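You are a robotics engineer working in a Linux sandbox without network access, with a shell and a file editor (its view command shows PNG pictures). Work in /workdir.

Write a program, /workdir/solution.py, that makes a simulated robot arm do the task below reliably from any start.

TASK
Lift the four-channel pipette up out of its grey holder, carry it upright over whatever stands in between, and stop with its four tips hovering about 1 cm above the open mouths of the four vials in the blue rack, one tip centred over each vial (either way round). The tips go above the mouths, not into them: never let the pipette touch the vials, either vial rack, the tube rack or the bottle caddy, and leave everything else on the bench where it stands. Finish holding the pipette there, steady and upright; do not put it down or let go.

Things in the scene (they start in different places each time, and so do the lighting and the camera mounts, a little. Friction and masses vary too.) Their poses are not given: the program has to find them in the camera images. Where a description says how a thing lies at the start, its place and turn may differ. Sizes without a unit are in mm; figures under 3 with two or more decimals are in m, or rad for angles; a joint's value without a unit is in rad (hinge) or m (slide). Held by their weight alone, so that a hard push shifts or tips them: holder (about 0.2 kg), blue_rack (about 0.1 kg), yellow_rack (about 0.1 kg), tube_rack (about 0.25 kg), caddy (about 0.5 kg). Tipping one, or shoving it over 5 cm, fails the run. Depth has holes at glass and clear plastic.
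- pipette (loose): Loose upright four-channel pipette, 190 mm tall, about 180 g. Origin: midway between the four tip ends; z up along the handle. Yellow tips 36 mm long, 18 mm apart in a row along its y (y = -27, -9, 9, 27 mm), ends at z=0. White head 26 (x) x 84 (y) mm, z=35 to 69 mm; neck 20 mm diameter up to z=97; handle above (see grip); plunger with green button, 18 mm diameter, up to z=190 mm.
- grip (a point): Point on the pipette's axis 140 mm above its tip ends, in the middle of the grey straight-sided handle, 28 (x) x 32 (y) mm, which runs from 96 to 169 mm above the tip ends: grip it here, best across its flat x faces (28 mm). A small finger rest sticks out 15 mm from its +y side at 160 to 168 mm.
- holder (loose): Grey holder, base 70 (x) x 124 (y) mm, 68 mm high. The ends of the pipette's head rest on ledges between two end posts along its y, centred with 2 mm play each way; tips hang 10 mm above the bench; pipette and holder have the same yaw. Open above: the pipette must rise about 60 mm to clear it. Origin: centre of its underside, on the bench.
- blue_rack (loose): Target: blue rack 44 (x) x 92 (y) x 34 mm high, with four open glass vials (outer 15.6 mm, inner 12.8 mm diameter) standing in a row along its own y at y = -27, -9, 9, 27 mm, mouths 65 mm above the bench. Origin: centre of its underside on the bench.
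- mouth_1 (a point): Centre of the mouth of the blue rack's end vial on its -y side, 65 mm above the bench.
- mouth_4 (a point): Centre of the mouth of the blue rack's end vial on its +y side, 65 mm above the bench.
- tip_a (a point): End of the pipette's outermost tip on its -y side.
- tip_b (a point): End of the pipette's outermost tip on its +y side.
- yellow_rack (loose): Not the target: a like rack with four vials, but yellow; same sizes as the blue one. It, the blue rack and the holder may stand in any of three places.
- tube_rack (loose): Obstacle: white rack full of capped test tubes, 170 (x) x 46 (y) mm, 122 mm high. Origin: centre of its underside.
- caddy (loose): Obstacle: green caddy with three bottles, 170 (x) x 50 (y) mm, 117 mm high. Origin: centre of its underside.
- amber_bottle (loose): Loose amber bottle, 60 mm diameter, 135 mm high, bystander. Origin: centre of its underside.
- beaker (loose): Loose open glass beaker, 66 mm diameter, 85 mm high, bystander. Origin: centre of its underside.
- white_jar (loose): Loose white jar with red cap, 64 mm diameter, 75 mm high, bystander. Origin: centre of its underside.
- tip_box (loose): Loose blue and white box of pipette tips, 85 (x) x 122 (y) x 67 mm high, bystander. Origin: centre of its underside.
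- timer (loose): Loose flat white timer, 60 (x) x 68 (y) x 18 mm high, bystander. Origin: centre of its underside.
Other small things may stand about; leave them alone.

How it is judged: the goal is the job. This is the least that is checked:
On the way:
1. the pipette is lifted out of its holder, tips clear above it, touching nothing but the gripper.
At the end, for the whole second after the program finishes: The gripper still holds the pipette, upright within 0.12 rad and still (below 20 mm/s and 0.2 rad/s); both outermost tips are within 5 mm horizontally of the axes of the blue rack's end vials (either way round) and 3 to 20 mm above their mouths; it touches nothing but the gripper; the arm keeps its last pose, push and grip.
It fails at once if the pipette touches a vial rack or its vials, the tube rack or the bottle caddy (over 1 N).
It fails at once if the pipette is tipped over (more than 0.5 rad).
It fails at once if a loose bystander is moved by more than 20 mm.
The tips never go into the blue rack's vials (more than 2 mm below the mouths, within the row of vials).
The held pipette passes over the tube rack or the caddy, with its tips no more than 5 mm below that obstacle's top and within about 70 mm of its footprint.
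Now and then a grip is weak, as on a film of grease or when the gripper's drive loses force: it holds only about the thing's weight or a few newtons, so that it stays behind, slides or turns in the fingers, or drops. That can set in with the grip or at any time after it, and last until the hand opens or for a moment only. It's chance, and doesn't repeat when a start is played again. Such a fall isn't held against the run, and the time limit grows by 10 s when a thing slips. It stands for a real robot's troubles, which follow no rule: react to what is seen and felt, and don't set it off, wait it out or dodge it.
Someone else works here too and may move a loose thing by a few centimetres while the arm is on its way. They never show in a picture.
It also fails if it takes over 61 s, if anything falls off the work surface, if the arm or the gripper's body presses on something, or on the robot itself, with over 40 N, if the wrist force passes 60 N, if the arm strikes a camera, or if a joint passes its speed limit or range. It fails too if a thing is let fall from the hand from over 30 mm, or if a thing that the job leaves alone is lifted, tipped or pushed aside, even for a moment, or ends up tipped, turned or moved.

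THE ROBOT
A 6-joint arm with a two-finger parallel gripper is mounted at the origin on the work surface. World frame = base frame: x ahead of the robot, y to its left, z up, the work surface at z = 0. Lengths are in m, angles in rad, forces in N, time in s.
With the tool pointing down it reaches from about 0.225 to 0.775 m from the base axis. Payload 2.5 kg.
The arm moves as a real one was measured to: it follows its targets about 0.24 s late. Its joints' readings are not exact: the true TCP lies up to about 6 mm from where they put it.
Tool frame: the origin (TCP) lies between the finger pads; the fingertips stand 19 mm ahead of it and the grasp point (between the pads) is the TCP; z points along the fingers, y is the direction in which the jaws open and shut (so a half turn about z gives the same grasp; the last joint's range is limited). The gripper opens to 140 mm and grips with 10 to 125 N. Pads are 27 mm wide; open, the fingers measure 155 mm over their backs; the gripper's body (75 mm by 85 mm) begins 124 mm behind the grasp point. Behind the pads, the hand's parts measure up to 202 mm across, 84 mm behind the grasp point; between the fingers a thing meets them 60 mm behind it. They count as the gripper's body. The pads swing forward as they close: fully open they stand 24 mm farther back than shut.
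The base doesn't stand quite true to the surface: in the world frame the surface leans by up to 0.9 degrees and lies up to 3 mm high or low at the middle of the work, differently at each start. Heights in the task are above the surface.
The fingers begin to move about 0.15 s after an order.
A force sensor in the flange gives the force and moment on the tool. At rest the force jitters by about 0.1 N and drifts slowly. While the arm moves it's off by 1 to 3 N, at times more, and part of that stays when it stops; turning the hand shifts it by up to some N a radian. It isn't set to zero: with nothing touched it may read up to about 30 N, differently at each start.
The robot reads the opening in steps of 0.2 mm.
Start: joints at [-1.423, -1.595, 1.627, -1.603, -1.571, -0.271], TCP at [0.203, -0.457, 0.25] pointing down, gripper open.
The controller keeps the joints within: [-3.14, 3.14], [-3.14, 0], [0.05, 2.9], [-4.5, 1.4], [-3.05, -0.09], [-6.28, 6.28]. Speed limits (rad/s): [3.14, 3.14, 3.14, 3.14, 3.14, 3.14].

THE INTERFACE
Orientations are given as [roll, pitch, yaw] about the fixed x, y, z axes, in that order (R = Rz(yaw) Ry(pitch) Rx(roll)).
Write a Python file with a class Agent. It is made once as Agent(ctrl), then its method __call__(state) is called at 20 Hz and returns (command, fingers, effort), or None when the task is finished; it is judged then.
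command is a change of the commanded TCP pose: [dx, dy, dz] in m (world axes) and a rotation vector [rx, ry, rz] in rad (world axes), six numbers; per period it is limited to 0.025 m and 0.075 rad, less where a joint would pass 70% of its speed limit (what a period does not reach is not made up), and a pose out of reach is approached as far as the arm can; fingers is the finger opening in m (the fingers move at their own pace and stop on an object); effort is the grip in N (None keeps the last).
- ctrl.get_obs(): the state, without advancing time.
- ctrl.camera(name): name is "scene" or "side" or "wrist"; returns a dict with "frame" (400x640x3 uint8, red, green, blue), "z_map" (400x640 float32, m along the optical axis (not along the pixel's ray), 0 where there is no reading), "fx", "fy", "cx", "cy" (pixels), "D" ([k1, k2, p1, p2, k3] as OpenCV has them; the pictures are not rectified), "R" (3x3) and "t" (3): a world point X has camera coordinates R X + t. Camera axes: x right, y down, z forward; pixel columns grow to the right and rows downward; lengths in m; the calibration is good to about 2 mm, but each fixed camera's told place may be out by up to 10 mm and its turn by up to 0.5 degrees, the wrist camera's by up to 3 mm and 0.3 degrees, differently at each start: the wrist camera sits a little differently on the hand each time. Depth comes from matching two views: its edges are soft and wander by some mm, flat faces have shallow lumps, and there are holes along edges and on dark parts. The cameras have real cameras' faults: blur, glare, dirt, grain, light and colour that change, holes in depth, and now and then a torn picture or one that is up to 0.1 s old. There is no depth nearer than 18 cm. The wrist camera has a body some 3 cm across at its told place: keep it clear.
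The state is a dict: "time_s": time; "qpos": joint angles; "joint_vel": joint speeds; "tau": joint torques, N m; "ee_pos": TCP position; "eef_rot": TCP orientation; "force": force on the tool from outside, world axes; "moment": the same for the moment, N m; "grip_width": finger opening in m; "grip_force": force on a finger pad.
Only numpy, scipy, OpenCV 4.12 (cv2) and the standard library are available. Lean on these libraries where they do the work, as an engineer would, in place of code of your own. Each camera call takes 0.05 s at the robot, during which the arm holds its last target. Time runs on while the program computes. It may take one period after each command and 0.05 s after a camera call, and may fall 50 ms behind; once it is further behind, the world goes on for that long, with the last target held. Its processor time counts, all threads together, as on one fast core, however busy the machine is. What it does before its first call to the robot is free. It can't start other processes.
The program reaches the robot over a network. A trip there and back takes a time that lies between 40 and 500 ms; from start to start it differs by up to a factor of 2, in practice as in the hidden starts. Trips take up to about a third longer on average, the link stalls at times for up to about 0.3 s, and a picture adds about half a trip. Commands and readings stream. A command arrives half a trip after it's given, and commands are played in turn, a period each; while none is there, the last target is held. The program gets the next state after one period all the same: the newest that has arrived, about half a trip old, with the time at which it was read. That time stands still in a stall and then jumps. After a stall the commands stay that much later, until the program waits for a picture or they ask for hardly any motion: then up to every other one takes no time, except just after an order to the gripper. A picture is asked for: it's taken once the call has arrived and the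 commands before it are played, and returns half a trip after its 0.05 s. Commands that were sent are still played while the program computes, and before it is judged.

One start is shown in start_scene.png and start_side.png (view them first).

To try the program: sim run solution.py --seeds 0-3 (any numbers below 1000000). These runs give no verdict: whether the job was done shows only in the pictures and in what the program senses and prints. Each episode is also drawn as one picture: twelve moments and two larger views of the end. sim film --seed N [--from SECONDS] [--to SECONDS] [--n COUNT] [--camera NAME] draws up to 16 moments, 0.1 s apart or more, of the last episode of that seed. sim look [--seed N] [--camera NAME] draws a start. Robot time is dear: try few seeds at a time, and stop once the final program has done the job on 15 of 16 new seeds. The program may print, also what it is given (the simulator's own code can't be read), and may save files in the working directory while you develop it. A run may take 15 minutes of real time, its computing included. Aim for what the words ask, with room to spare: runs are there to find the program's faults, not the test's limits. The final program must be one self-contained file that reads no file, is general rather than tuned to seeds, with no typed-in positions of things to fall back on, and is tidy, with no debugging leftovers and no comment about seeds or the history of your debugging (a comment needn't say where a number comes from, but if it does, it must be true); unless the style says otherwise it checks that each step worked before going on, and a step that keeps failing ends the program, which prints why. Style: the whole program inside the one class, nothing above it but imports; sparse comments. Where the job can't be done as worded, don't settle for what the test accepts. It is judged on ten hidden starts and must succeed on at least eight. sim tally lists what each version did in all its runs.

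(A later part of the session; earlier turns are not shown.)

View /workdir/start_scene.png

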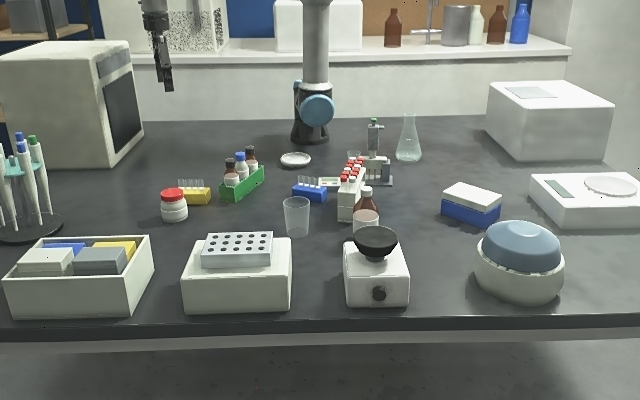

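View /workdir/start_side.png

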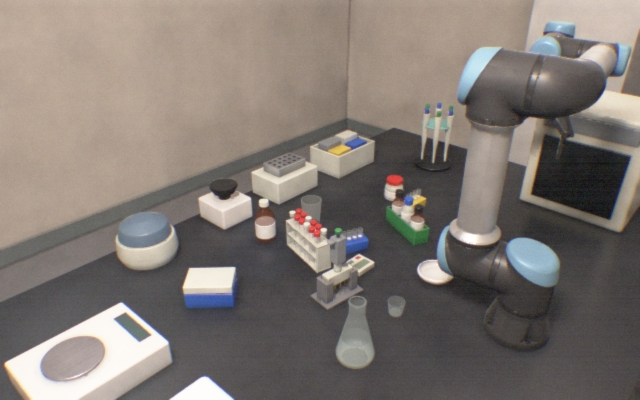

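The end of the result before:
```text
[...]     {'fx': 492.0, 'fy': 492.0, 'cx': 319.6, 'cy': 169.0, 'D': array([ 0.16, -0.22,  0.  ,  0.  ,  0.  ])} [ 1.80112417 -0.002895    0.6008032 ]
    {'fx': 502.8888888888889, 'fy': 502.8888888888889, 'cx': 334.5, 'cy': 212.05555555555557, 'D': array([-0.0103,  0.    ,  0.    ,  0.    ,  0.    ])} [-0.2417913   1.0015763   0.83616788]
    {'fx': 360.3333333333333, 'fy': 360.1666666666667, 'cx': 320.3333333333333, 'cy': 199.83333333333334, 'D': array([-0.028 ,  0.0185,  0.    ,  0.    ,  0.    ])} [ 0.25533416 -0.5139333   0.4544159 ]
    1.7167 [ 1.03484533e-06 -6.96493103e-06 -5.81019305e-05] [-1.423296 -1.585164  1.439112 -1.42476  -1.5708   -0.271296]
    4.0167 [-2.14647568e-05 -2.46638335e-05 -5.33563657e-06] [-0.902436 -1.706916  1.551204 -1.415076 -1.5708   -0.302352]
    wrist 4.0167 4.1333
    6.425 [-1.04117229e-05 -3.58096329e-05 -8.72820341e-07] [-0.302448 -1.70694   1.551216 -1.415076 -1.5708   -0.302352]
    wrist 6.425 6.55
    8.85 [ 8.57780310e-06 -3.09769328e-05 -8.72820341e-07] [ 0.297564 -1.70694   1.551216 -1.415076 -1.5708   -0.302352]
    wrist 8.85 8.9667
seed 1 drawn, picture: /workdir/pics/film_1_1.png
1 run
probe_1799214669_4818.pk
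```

```bash
cd /workdir; cat > v.py <<'E'
import pickle,sys,cv2,numpy as np
pics,log=pickle.load(open(sys.argv[1],'rb'))[:2]
rows=[]
for p in pics:
    if p['name']!='wrist': continue
    z=p['z_map']; d=cv2.applyColorMap(np.clip((z-.15)/.55*255,0,255).astype('u1'),cv2.COLORMAP_TURBO); d[z==0]=0
    rows.append(np.hstack([p['frame'][...,::-1],d]))
if len(sys.argv)>2: rows=[rows[int(i)] for i in sys.argv[2:]]
cv2.imwrite('m.png',np.vstack(rows))
E
python3 v.py data/probe*.pk
```

View /workdir/m.png

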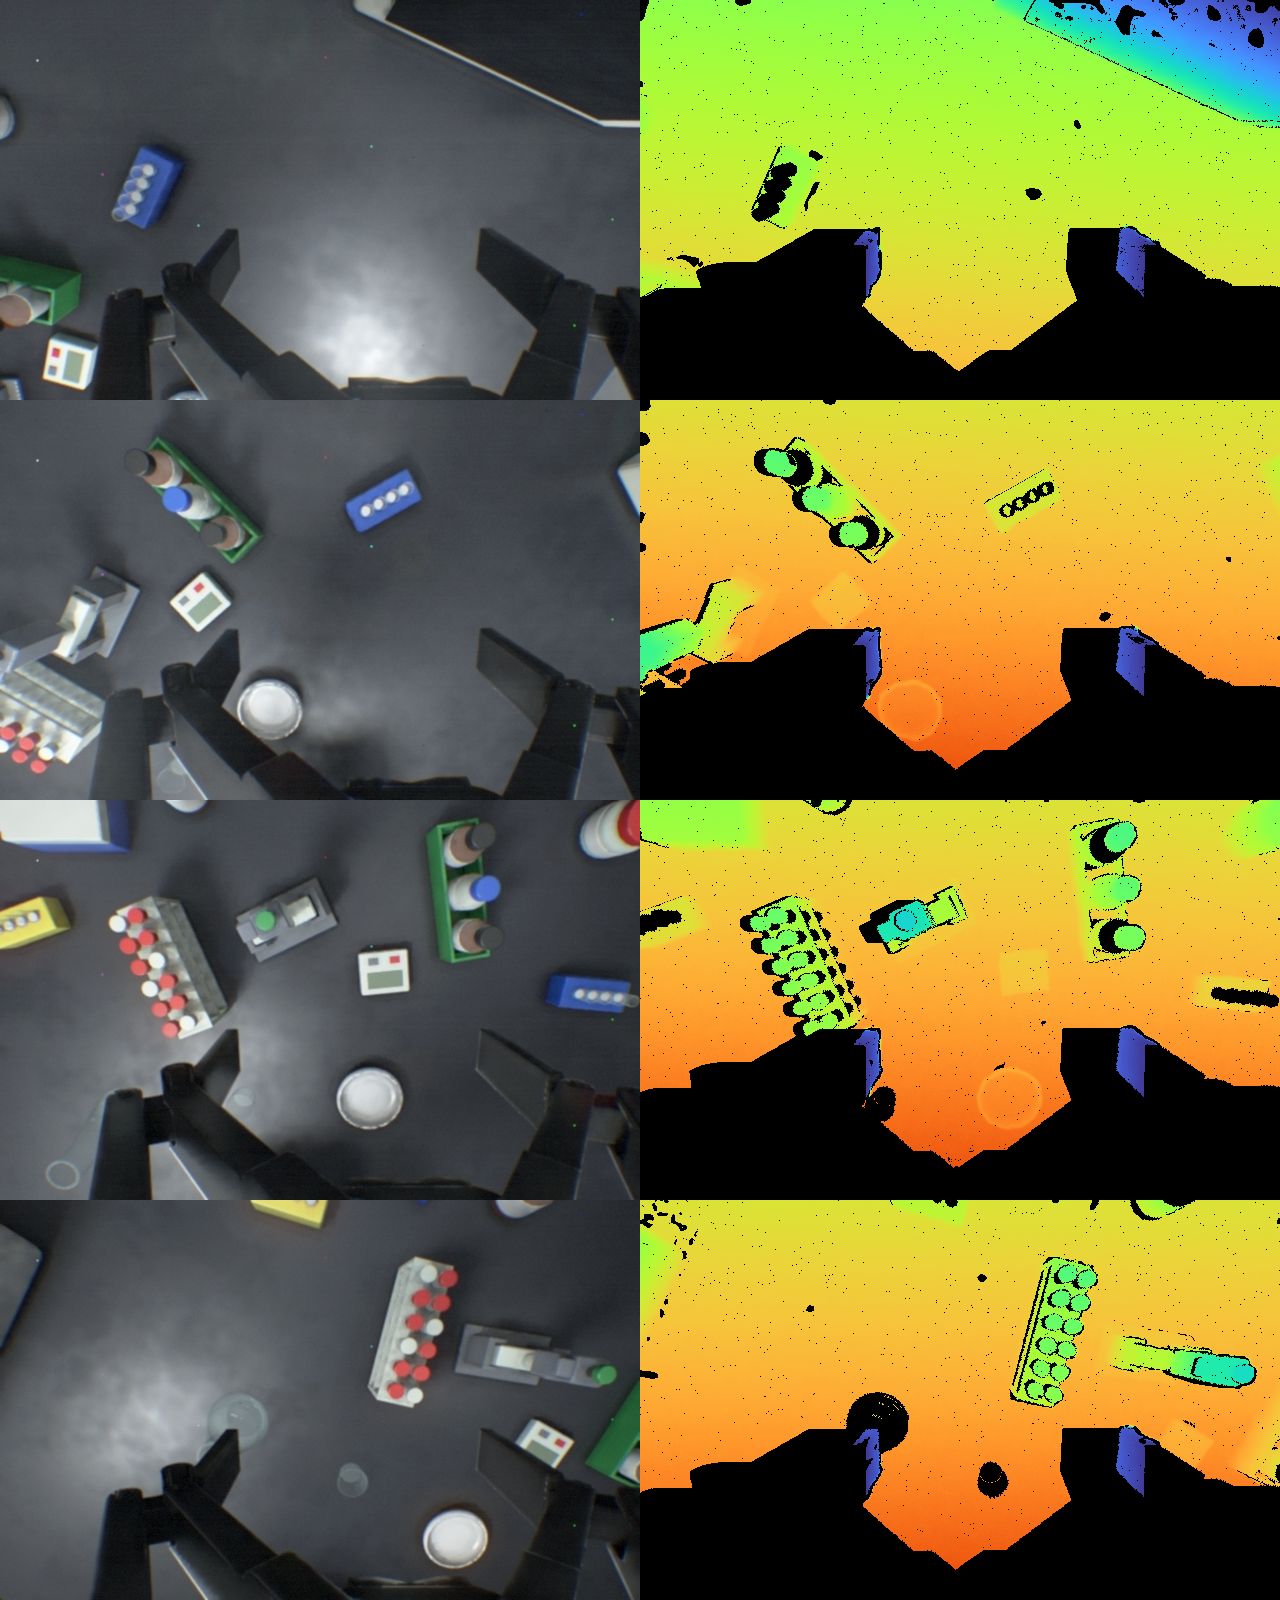

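```bash
cd /workdir; cat > probe2.py <<'E'
import numpy as np, pickle, time, cv2
from scipy.spatial.transform import Rotation as Rot
def cloud(p):
    K=np.array([[p['fx'],0,p['cx']],[0,p['fy'],p['cy']],[0,0,1]])
    uv=np.dstack(np.meshgrid(np.arange(640.),np.arange(400.))).reshape(-1,1,2)
    r=cv2.undistortPoints(uv,K,np.array(p['D'])).reshape(400,640,2)
    X=np.dstack([r,np.ones((400,640))])*p['z_map'][...,None]
    return (X-p['t'])@p['R']
def down(y): return Rot.from_euler('xyz',[np.pi,0,y])
class Agent:
    def __init__(s,ctrl):
        s.c=ctrl; s.g=s.run(); s.log=[]; s.pics=[]; s.f=.14
    def __call__(s,st):
        s.st=st; s.log.append(st)
        return next(s.g,None)
    def pic(s,n='wrist'):
        p=s.c.camera(n); p['name']=n; p['st']=s.c.get_obs(); s.pics.append(p); return p
    def wait(s,n):
        for k in range(n): yield np.zeros(6),s.f,60
    def move(s,p,yaw,T):
        n=int(T*20); d=np.array(p)-s.p; r=[0,0,yaw-s.yaw]
        u=np.linspace(0,1,n+1); u=np.diff(u**3*(10-15*u+6*u*u))
        for k in u: yield np.r_[d,r]*k,s.f,None
        s.p=np.array(p); s.yaw=yaw
        yield from s.wait(14)
    def run(s):
        s.p=np.array(s.st['ee_pos']); s.yaw=s.st['eef_rot'][2]
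        s.pic('scene');s.pic('side')
        G=[];B=[];A=[]
        for a in (-.6,0,.6):
            yield from s.move([.48*np.cos(a),.48*np.sin(a),.42],a,1.5)
            p=s.pic(); X=cloud(p); f=p['frame'].astype(float); ok=(p['z_map']>.3)&(np.hypot(X[...,0],X[...,1])<.8)
            G.append(X[ok&(X[...,2]>.175)&(X[...,2]<.205)&(f[...,1]>1.3*f[...,0])&(f[...,1]>1.1*f[...,2])])
            A.append(X[ok])
            m=ok&(abs(X[...,2]-.034)<.012)&(f[...,2]>1.5*f[...,0])&(f[...,2]>1.3*f[...,1])
            n,l=cv2.connectedComponents(m.astype('u1'))
            for i in range(1,n):
                P=X[l==i]
                if len(P)>200:
                    r=cv2.minAreaRect(P[:,:2].astype('f4'))
                    if abs(max(r[1])-.092)<.015 and abs(min(r[1])-.044)<.012: B.append((len(P),r))
        g=np.median(np.vstack(G),0); A=np.vstack(A); r=max(B)[1]
        P=A[(np.linalg.norm(A[:,:2]-g[:2],axis=1)<.06)&(abs(A[:,2]-.066)<.008)][:,:2]-g[:2]
        v=np.linalg.svd(P,full_matrices=False)[2][0]; y=np.arctan(v[1]/v[0])
        ry=np.radians(r[2])+(np.pi/2 if r[1][1]>r[1][0] else 0)
        print(g,y,r)
        yield from s.move(np.r_[g[:2],.25]-down(y).apply([.073,-.024,0]),y,3); s.pic()
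        yield from s.move(np.r_[g[:2],.25],y,1); s.pic()
        y+=np.pi*(-1 if y>0 else 1); ry=y+(ry-y+np.pi/2)%np.pi-np.pi/2
        yield from s.move(np.r_[g[:2],.25],y,4.2); s.pic()
        gs=[]
        for p in s.pics[-2:]:
            X=cloud(p); f=p['frame'].astype(float)
            gs.append(np.median(X[(X[...,2]>.175)&(X[...,2]<.205)&(f[...,1]>1.3*f[...,0])&(f[...,1]>1.1*f[...,2])],0))
        print(gs); g=np.mean(gs,0)
        s.f=.07
        yield from s.move(g-[0,0,.048],y,1.5); s.pic()
        s.f=0; yield from s.wait(25); s.pic()
        yield from s.move(np.r_[g[:2],.32],y,2.5); s.pic()
        c=np.array(r[0])
        yield from s.move(np.r_[c,.32],ry,3); s.pic()
        yield from s.move(np.r_[c,.29]-down(ry).apply([.07,0,0]),ry,1.2); s.pic()
        yield from s.move(np.r_[c,.29],ry,1)
        yield from s.move(np.r_[c,.222],ry,1.2); s.pic(); s.pic('scene'); s.pic('side')
        pickle.dump((s.pics,s.log),open(f'data/p2_{int(abs(s.log[0]["force"][0])*1e4)}.pk','wb'))
E
sim run probe2.py --seeds 1-2; ls data; cat > g.py <<'E'
import pickle,sys,cv2,numpy as np
pics,log=pickle.load(open(sys.argv[1],'rb'))[:2]
im=[p['frame'][...,::-1] for p in pics if p['name']=='wrist']
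while len(im)%3: im.append(im[0]*0)
cv2.imwrite('m.png',np.vstack([np.hstack(im[i:i+3]) for i in range(0,len(im),3)]))
E
python3 g.py data/p2_4818.pk
```

View /workdir/m.png

```text
seed 1: ran (35.88 s)
  peaks (forces smoothed over 0.04 s; joint_speed as a share of its limit): {'wrist_N': 5.17, 'joint_speed': 0.44}
  printed:
    [0.52130456 0.07241986 0.20062002] -1.1024954516508803 ((0.4160500466823578, -0.3583195209503174), (0.09612908959388733, 0.04896748065948486), 86.1598129272461)
    [array([0.52584325, 0.07271505, 0.20252712]), array([0.52326686, 0.06806645, 0.20249791])]
seed 2: ran (36.68 s, 0.23 s of it while the program computed)
  peaks (forces smoothed over 0.04 s; joint_speed as a share of its limit): {'wrist_N': 3.46, 'joint_speed': 0.44}
  printed:
    [0.59600481 0.22516368 0.20166546] 0.9342113756208884 ((0.5385007858276367, -0.02598036825656891), (0.09250839054584503, 0.04490941762924194), 58.50136947631836)
    [array([0.5969974 , 0.225101  , 0.20271636]), array([0.59884042, 0.22873952, 0.20275376])]
seed 1 drawn, picture: /workdir/pics/film_3_1.png
seed 2 drawn, picture: /workdir/pics/film_3_2.png
2 run
p2_2278.pk
p2_4818.pk
probe_1799214669_4818.pk
```

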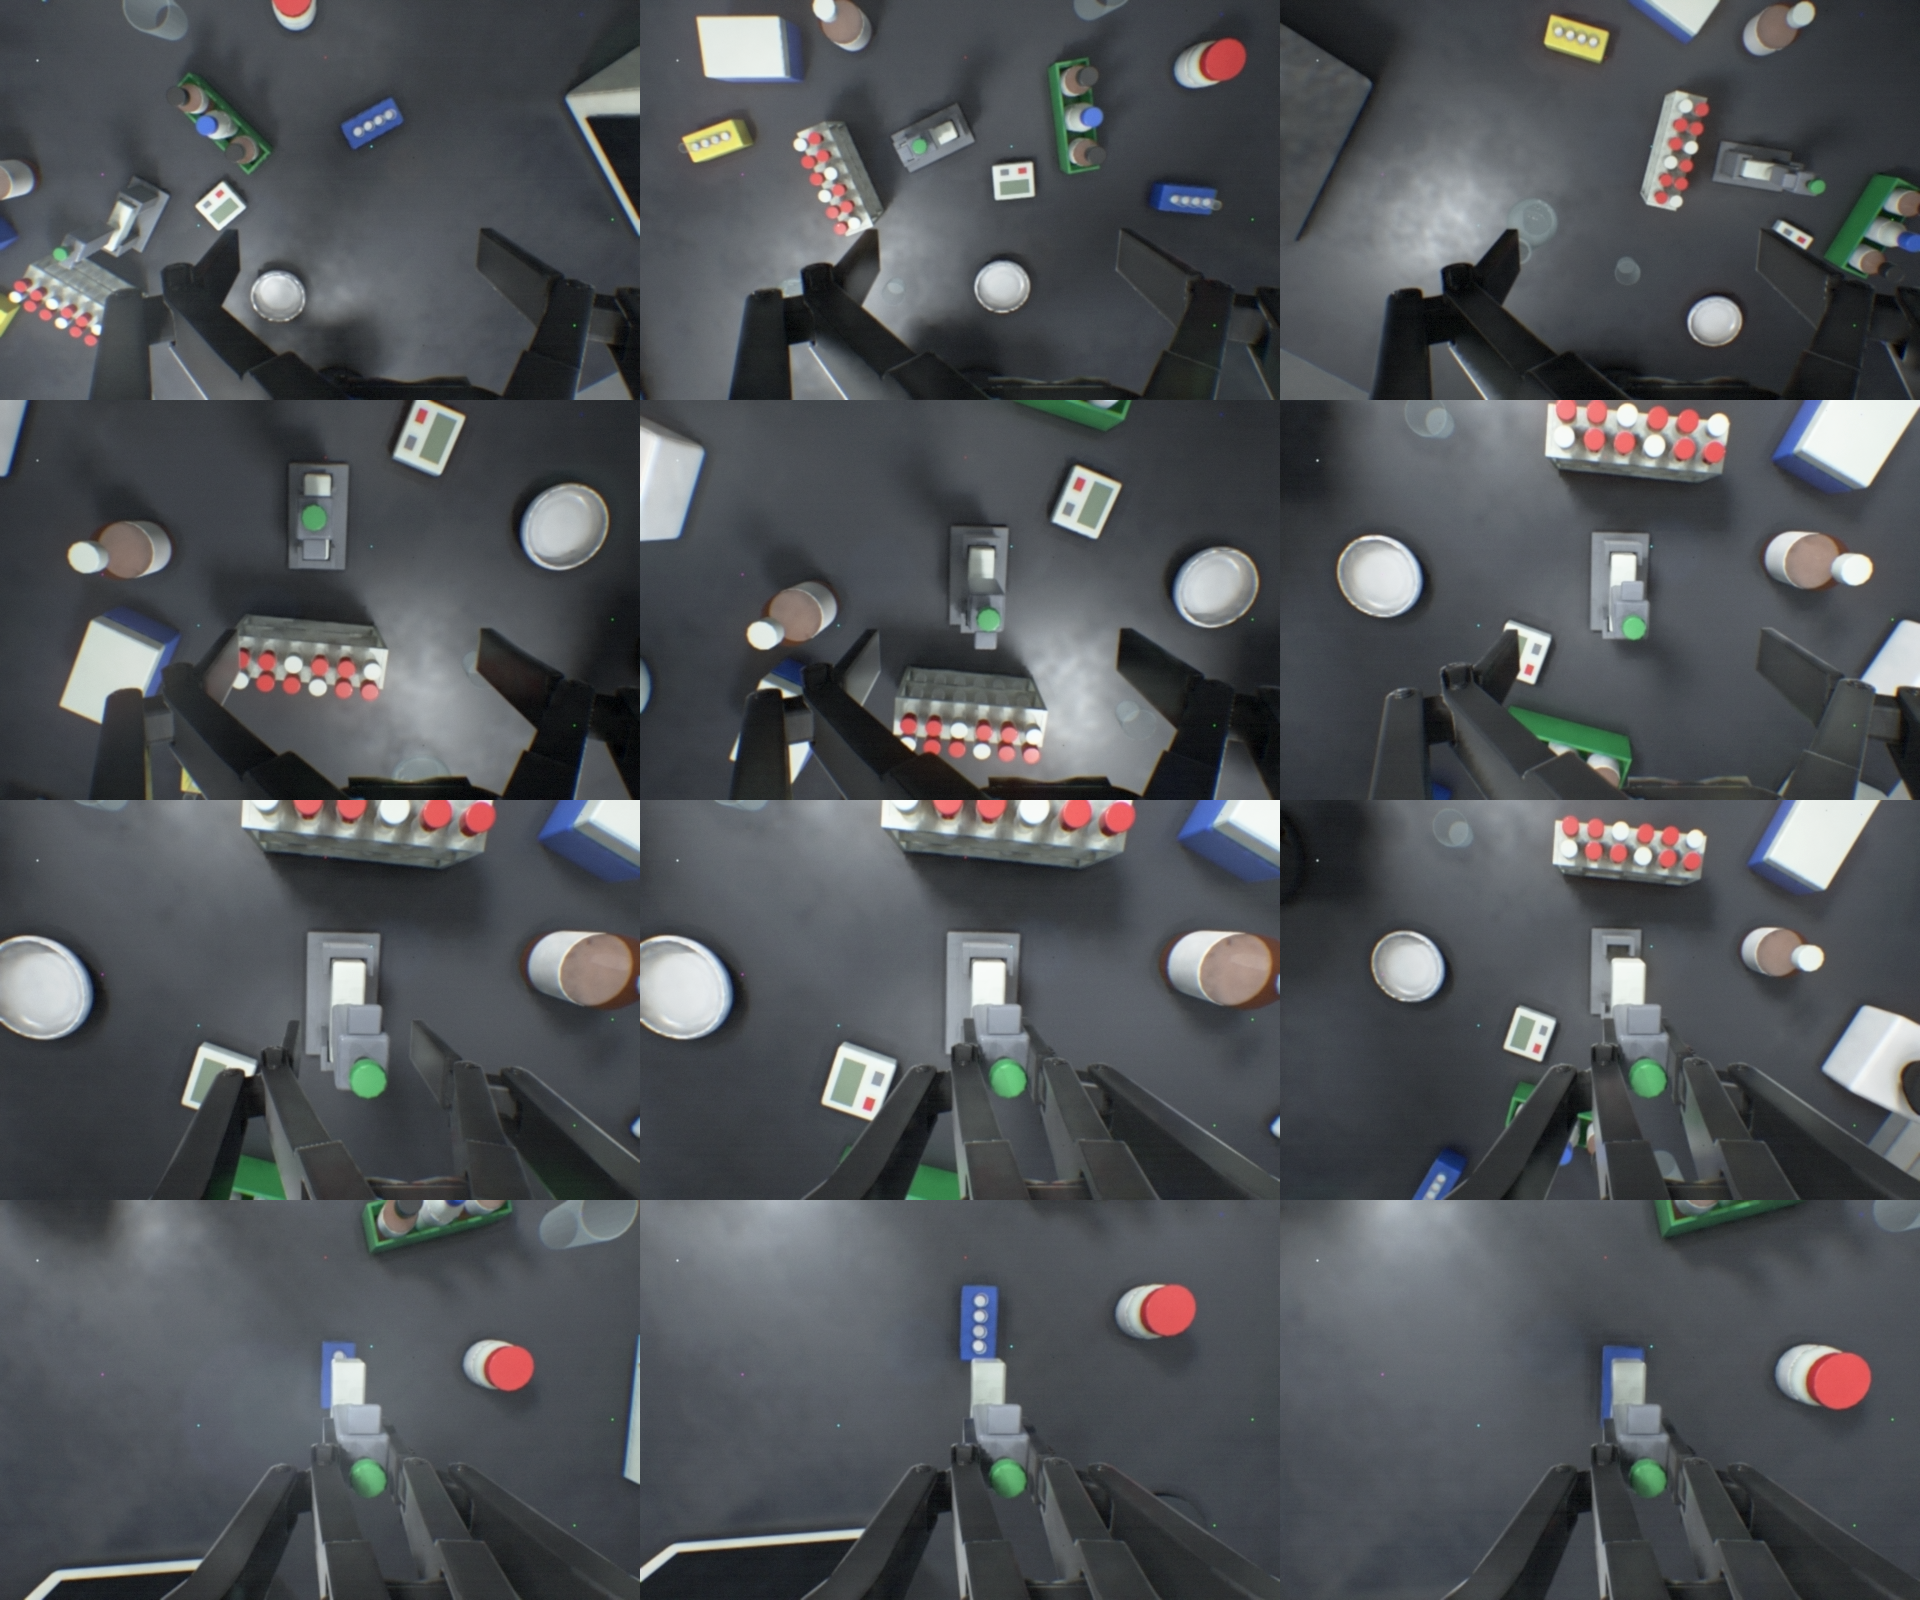

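```bash
cd /workdir; cat > a.py <<'E'
import pickle,cv2,numpy as np
from probe2 import *
np.set_printoptions(precision=2,suppress=True,linewidth=160)
out=[]
for fn in ('data/p2_4818.pk','data/p2_2278.pk'):
    pics,log=pickle.load(open(fn,'rb'))
    W=[p for p in pics if p['name']=='wrist']
    for p in W:
        st=p['st'];R=Rot.from_euler('xyz',st['eef_rot']);C=-p['R'].T@p['t']
        X=cloud(p)[p['z_map']>0][::7]; A=np.c_[X[:,:2]-C[:2],np.ones(len(X))]; c=np.zeros(3)
        for th in (.02,.008,.004,.003):
            m=abs(X[:,2]-A@c)<th; c=np.linalg.lstsq(A[m],X[m,2],rcond=None)[0]
        print(st['ee_pos']*1e3,R.inv().apply(C-st['ee_pos'])*1e3,'plane',c*1e3,np.std(X[m,2]-A[m]@c).round(5),st['grip_width'],st['grip_force'],st['force'],st['moment'])
    r=[];r2=[]
    for i in (3,4,8,10,11):
        p=W[i]; r.append(cv2.resize(p['frame'][50:310,290:400,::-1],None,fx=3.5,fy=3.5,interpolation=cv2.INTER_CUBIC))
        z=cloud(p)[...,2]; d=cv2.applyColorMap((z%.1*2550).astype('u1'),cv2.COLORMAP_TURBO); d[p['z_map']==0]=0
        r2.append(cv2.resize(d[50:310,290:400],None,fx=3.5,fy=3.5,interpolation=cv2.INTER_NEAREST))
    cv2.imwrite(fn[8:12]+'.png',np.vstack([np.hstack(r),np.hstack(r2)]))
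for s in log[::4]:
    if 18<s['time_s']<28: print(s['time_s'],s['ee_pos'][2].round(4),s['grip_width'],round(s['grip_force'],1),s['force'],s['moment']*100)
E
python3 a.py
```

View /workdir/2278.png

View /workdir/pics/film_3_2.png

```text
[ 396.14 -271.05  419.98] [  73.34  -24.23 -204.21] plane [-11.32  -7.61   3.61] 0.00119 0.140008 0.0 [ 2.77 -1.47 -3.09] [ 0.04 -0.    0.02]
[479.99  -0.03 420.  ] [  73.34  -24.24 -204.22] plane [-7.44 -5.7   2.31] 0.00118 0.140008 0.0 [ 3.04  1.99 -2.41] [0.03 0.   0.05]
[396.17 271.   420.  ] [  73.34  -24.24 -204.22] plane [-5.61 -1.98  3.41] 0.00119 0.140008 0.0 [ 2.07  6.19 -2.45] [ 0.04 -0.01  0.09]
[466.93 126.73 250.  ] [  73.34  -24.27 -204.22] plane [-4.39 -2.74  3.24] 0.00094 0.140008 0.0 [ 1.73 -4.04 -1.23] [ 0.02 -0.02  0.02]
[521.29  72.43 250.  ] [  73.33  -24.26 -204.21] plane [-4.84 -3.52  2.83] 0.00093 0.140008 0.0 [ 0.23 -3.67 -0.96] [ 0.   -0.02 -0.01]
[521.3   72.42 250.  ] [  73.34  -24.26 -204.22] plane [-5.05 -7.74  2.71] 0.00094 0.140008 0.0 [-8.59  7.26 -1.53] [0.01 0.02 0.12]
[524.55  70.39 154.52] [  73.35  -24.27 -204.22] plane [-5.11 -7.59  2.76] 0.0008 0.070004 0.0 [-9.01  5.98 -1.74] [0.01 0.02 0.12]
[524.73  70.34 154.76] [  73.35  -24.27 -204.22] plane [-5.23 -7.68  2.74] 0.0008 0.026832 59.003283977508545 [-8.12  6.1   1.4 ] [-0.05  0.01  0.12]
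[524.49  70.4  319.83] [  73.34  -24.26 -204.21] plane [-5.16 -7.63  2.6 ] 0.00103 0.026832 58.66501271724701 [-8.71  7.12 -4.35] [0.01 0.02 0.12]
[ 416.01 -358.26  319.82] [  73.35  -24.27 -204.22] plane [-12.04 -11.75   3.91] 0.00102 0.026832 58.43046426773071 [-3.76  8.39 -4.09] [0.   0.04 0.12]
[ 411.32 -428.09  289.81] [  73.36  -24.27 -204.22] plane [-12.65 -11.96   4.3 ] 0.00097 0.026832 58.43651354312897 [-4.28  9.21 -3.9 ] [0.01 0.03 0.12]
[ 415.99 -358.25  221.83] [  73.35  -24.27 -204.23] plane [-12.01 -11.61   4.05] 0.00088 0.026832 58.439762592315674 [-4.92  7.91 -3.53] [0.   0.03 0.12]
[ 396.14 -271.05  419.98] [  73.34  -24.23 -204.21] plane [ 2.99  0.1  -4.82] 0.0012 0.140008 0.0 [-0.42 -0.86 -7.18] [ 0.09 -0.09  0.  ]
[479.99  -0.03 420.  ] [  73.34  -24.23 -204.22] plane [ 8.8   2.24 -1.31] 0.00119 0.140008 0.0 [ 0.24  0.97 -6.82] [ 0.1  -0.03  0.01]
[396.17 271.   420.  ] [  73.34  -24.23 -204.22] plane [12.23  7.33  1.62] 0.00119 0.140008 0.0 [-2.7   1.77 -6.68] [ 0.09  0.   -0.02]
[571.9 152.2 250. ] [  73.35  -24.27 -204.22] plane [12.36  5.32  1.83] 0.00093 0.140008 0.0 [-2.32  1.46 -6.51] [ 0.07  0.04 -0.01]
[596.   225.14 250.  ] [  73.33  -24.26 -204.21] plane [12.95  6.5   2.96] 0.00093 0.140008 0.0 [-2.95  1.19 -6.92] [ 0.07  0.03 -0.03]
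[596.   225.16 250.  ] [  73.34  -24.27 -204.22] plane [9.68 9.73 1.16] 0.00092 0.140008 0.0 [-2.63 -3.81 -7.35] [-0.04 -0.12  0.07]
[597.92 226.92 154.77] [  73.35  -24.27 -204.25] plane [9.6  9.67 1.61] 0.00081 0.070004 0.0 [-2.63 -3.48 -7.32] [-0.05 -0.13  0.07]
[598.07 226.96 154.98] [  73.34  -24.26 -204.22] plane [9.52 9.69 1.59] 0.00081 0.027176000000000002 57.62961649956196 [-1.9  -2.39 -4.97] [-0.   -0.23  0.06]
[597.87 226.92 319.81] [  73.34  -24.27 -204.21] plane [9.69 9.77 0.91] 0.00103 0.027176000000000002 57.439737568611235 [-2.37 -3.78 -9.34] [-0.03 -0.13  0.07]
[538.44 -25.96 319.85] [  73.34  -24.27 -204.22] plane [ 7.4   5.8  -1.97] 0.00104 0.027176000000000002 57.17284767157253 [-0.87 -3.55 -8.41] [-0.03 -0.11  0.05]
[575.    33.71 289.84] [  73.36  -24.27 -204.22] plane [ 8.35  6.82 -1.04] 0.00099 0.027176000000000002 57.1731576743241 [-1.74 -4.18 -8.71] [-0.03 -0.13  0.07]
[538.42 -25.95 221.85] [  73.35  -24.26 -204.23] plane [ 7.31  5.77 -1.52] 0.00089 0.027176000000000002 57.178147845315834 [-2.62 -3.34 -8.93] [-0.03 -0.13  0.07]
18.35 0.25 0.140008 0.0 [-2.2  -3.98 -7.54] [ -3.72 -12.21   6.67]
18.5583 0.2498 0.119712 0.0 [-2.41 -3.6  -7.91] [ -3.15 -13.88   6.43]
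18.75 0.2468 0.07224 0.0 [-2.5  -3.1  -7.26] [ -4.28 -12.     6.01]
18.95 0.2366 0.070004 0.0 [-2.42 -2.51 -6.95] [ -3.66 -11.43   5.1 ]
19.15 0.2195 0.070004 0.0 [-1.97 -2.81 -6.95] [ -4.62 -10.71   4.62]
19.3583 0.2078 0.070004 0.0 [-2.35 -3.23 -7.13] [ -3.77 -11.84   6.03]
19.55 0.1908 0.070004 0.0 [-2.61 -3.39 -7.02] [ -3.64 -12.66   6.75]
19.75 0.1725 0.070004 0.0 [-2.01 -3.16 -7.02] [ -3.55 -11.24   5.31]
19.95 0.1606 0.070004 0.0 [-1.57 -2.88 -7.76] [ -4.33 -11.7    5.49]
20.15 0.1561 0.070004 0.0 [-2.62 -3.65 -7.48] [ -3.28 -12.27   7.82]
20.35 0.155 0.070004 0.0 [-2.8  -3.59 -7.25] [ -3.65 -13.28   7.49]
20.7 0.1547 0.070004 0.0 [-2.58 -3.37 -7.37] [ -2.55 -12.48   6.86]
20.9083 0.1547 0.049708 0.0 [-2.71 -3.54 -7.36] [ -3.61 -12.75   6.82]
21.1 0.155 0.027176000000000002 57.6 [-1.62 -2.15 -5.17] [ -0.98 -23.63   4.87]
21.3 0.155 0.027176000000000002 57.6 [-2.25 -2.18 -5.24] [ -0.42 -23.04   5.11]
21.5083 0.155 0.027176000000000002 57.6 [-2.04 -2.31 -5.42] [ -0.36 -23.26   4.96]
21.7083 0.155 0.027176000000000002 57.6 [-1.47 -2.18 -5.17] [ -1.09 -23.79   5.46]
22.05 0.155 0.027176000000000002 57.6 [-1.57 -2.63 -5.34] [ -0.37 -23.66   5.74]
22.2583 0.155 0.027176000000000002 57.6 [-1.83 -2.63 -5.63] [  0.29 -27.99   5.63]
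22.4583 0.1555 0.027176000000000002 57.4 [-2.67 -4.05 -8.84] [ -3.39 -13.3    6.95]
22.65 0.1592 0.027176000000000002 57.4 [-3.02 -3.3  -9.09] [ -3.97 -13.3    6.62]
22.85 0.168 0.027176000000000002 57.4 [ -2.72  -3.18 -10.33] [ -4.24 -14.24   6.02]
23.05 0.1825 0.027176000000000002 57.4 [-3.87 -3.75 -9.65] [ -2.77 -13.99   7.94]
23.25 0.202 0.027176000000000002 57.4 [-2.03 -2.93 -9.2 ] [ -4.21 -13.37   5.62]
23.4583 0.2259 0.027176000000000002 57.4 [-2.29 -3.43 -8.63] [ -3.74 -12.19   6.81]
23.65 0.249 0.027176000000000002 57.4 [-1.57 -3.33 -9.15] [ -3.76 -13.21   6.57]
23.85 0.2719 0.027176000000000002 57.4 [-1.37 -3.92 -8.47] [ -3.46 -12.35   5.62]
24.0583 0.2922 0.027176000000000002 57.4 [-2.28 -3.97 -8.03] [ -2.89 -11.26   6.61]
24.2417 0.3055 0.027176000000000002 57.4 [-2.5  -3.02 -8.71] [ -3.95 -13.38   5.69]
24.4583 0.3149 0.027176000000000002 57.4 [-2.07 -3.24 -8.9 ] [ -4.07 -14.01   6.17]
24.6583 0.3186 0.027176000000000002 57.4 [-2.11 -4.04 -8.41] [ -3.05 -12.93   7.25]
24.8583 0.3196 0.027176000000000002 57.4 [-2.57 -4.06 -8.5 ] [ -2.62 -12.25   6.83]
25.05 0.3198 0.027176000000000002 57.4 [-2.36 -4.27 -9.07] [ -3.04 -12.76   6.79]
25.4083 0.3198 0.027176000000000002 57.4 [-2.52 -3.8  -9.21] [ -3.17 -12.91   6.08]
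25.6167 0.3198 0.027176000000000002 57.4 [-2.47 -4.2  -9.43] [ -2.76 -13.63   6.45]
25.8083 0.3198 0.027176000000000002 57.4 [-1.98 -3.22 -9.05] [ -1.63 -12.91   5.55]
26.0083 0.3198 0.027176000000000002 57.4 [-1.71 -2.3  -8.41] [  0.2  -12.1    4.64]
26.2083 0.3198 0.027176000000000002 57.4 [-2.05 -2.42 -8.56] [  0.5  -13.44   5.32]
26.4083 0.3198 0.027176000000000002 57.4 [-1.95 -2.36 -8.81] [ -0.29 -13.78   4.55]
26.6083 0.3199 0.027176000000000002 57.4 [-1.62 -2.51 -9.  ] [ -1.02 -13.56   5.98]
26.8083 0.3199 0.027176000000000002 57.3 [-3.33 -3.58 -7.85] [ -0.66 -12.31   5.77]
27.0083 0.3199 0.027176000000000002 57.3 [-2.58 -2.65 -9.31] [ -2.18 -12.71   6.75]
27.2083 0.32 0.027176000000000002 57.3 [-1.46 -2.72 -9.23] [ -4.06 -12.36   4.98]
27.4083 0.3199 0.027176000000000002 57.2 [-3.23 -3.97 -8.  ] [ -3.33 -11.26   7.26]
27.6167 0.3199 0.027176000000000002 57.2 [-2.72 -3.27 -9.65] [ -7.27 -12.28   5.54]
27.8083 0.3199 0.027176000000000002 57.2 [-2.42 -4.44 -9.08] [ -7.88 -11.69   5.67]
```

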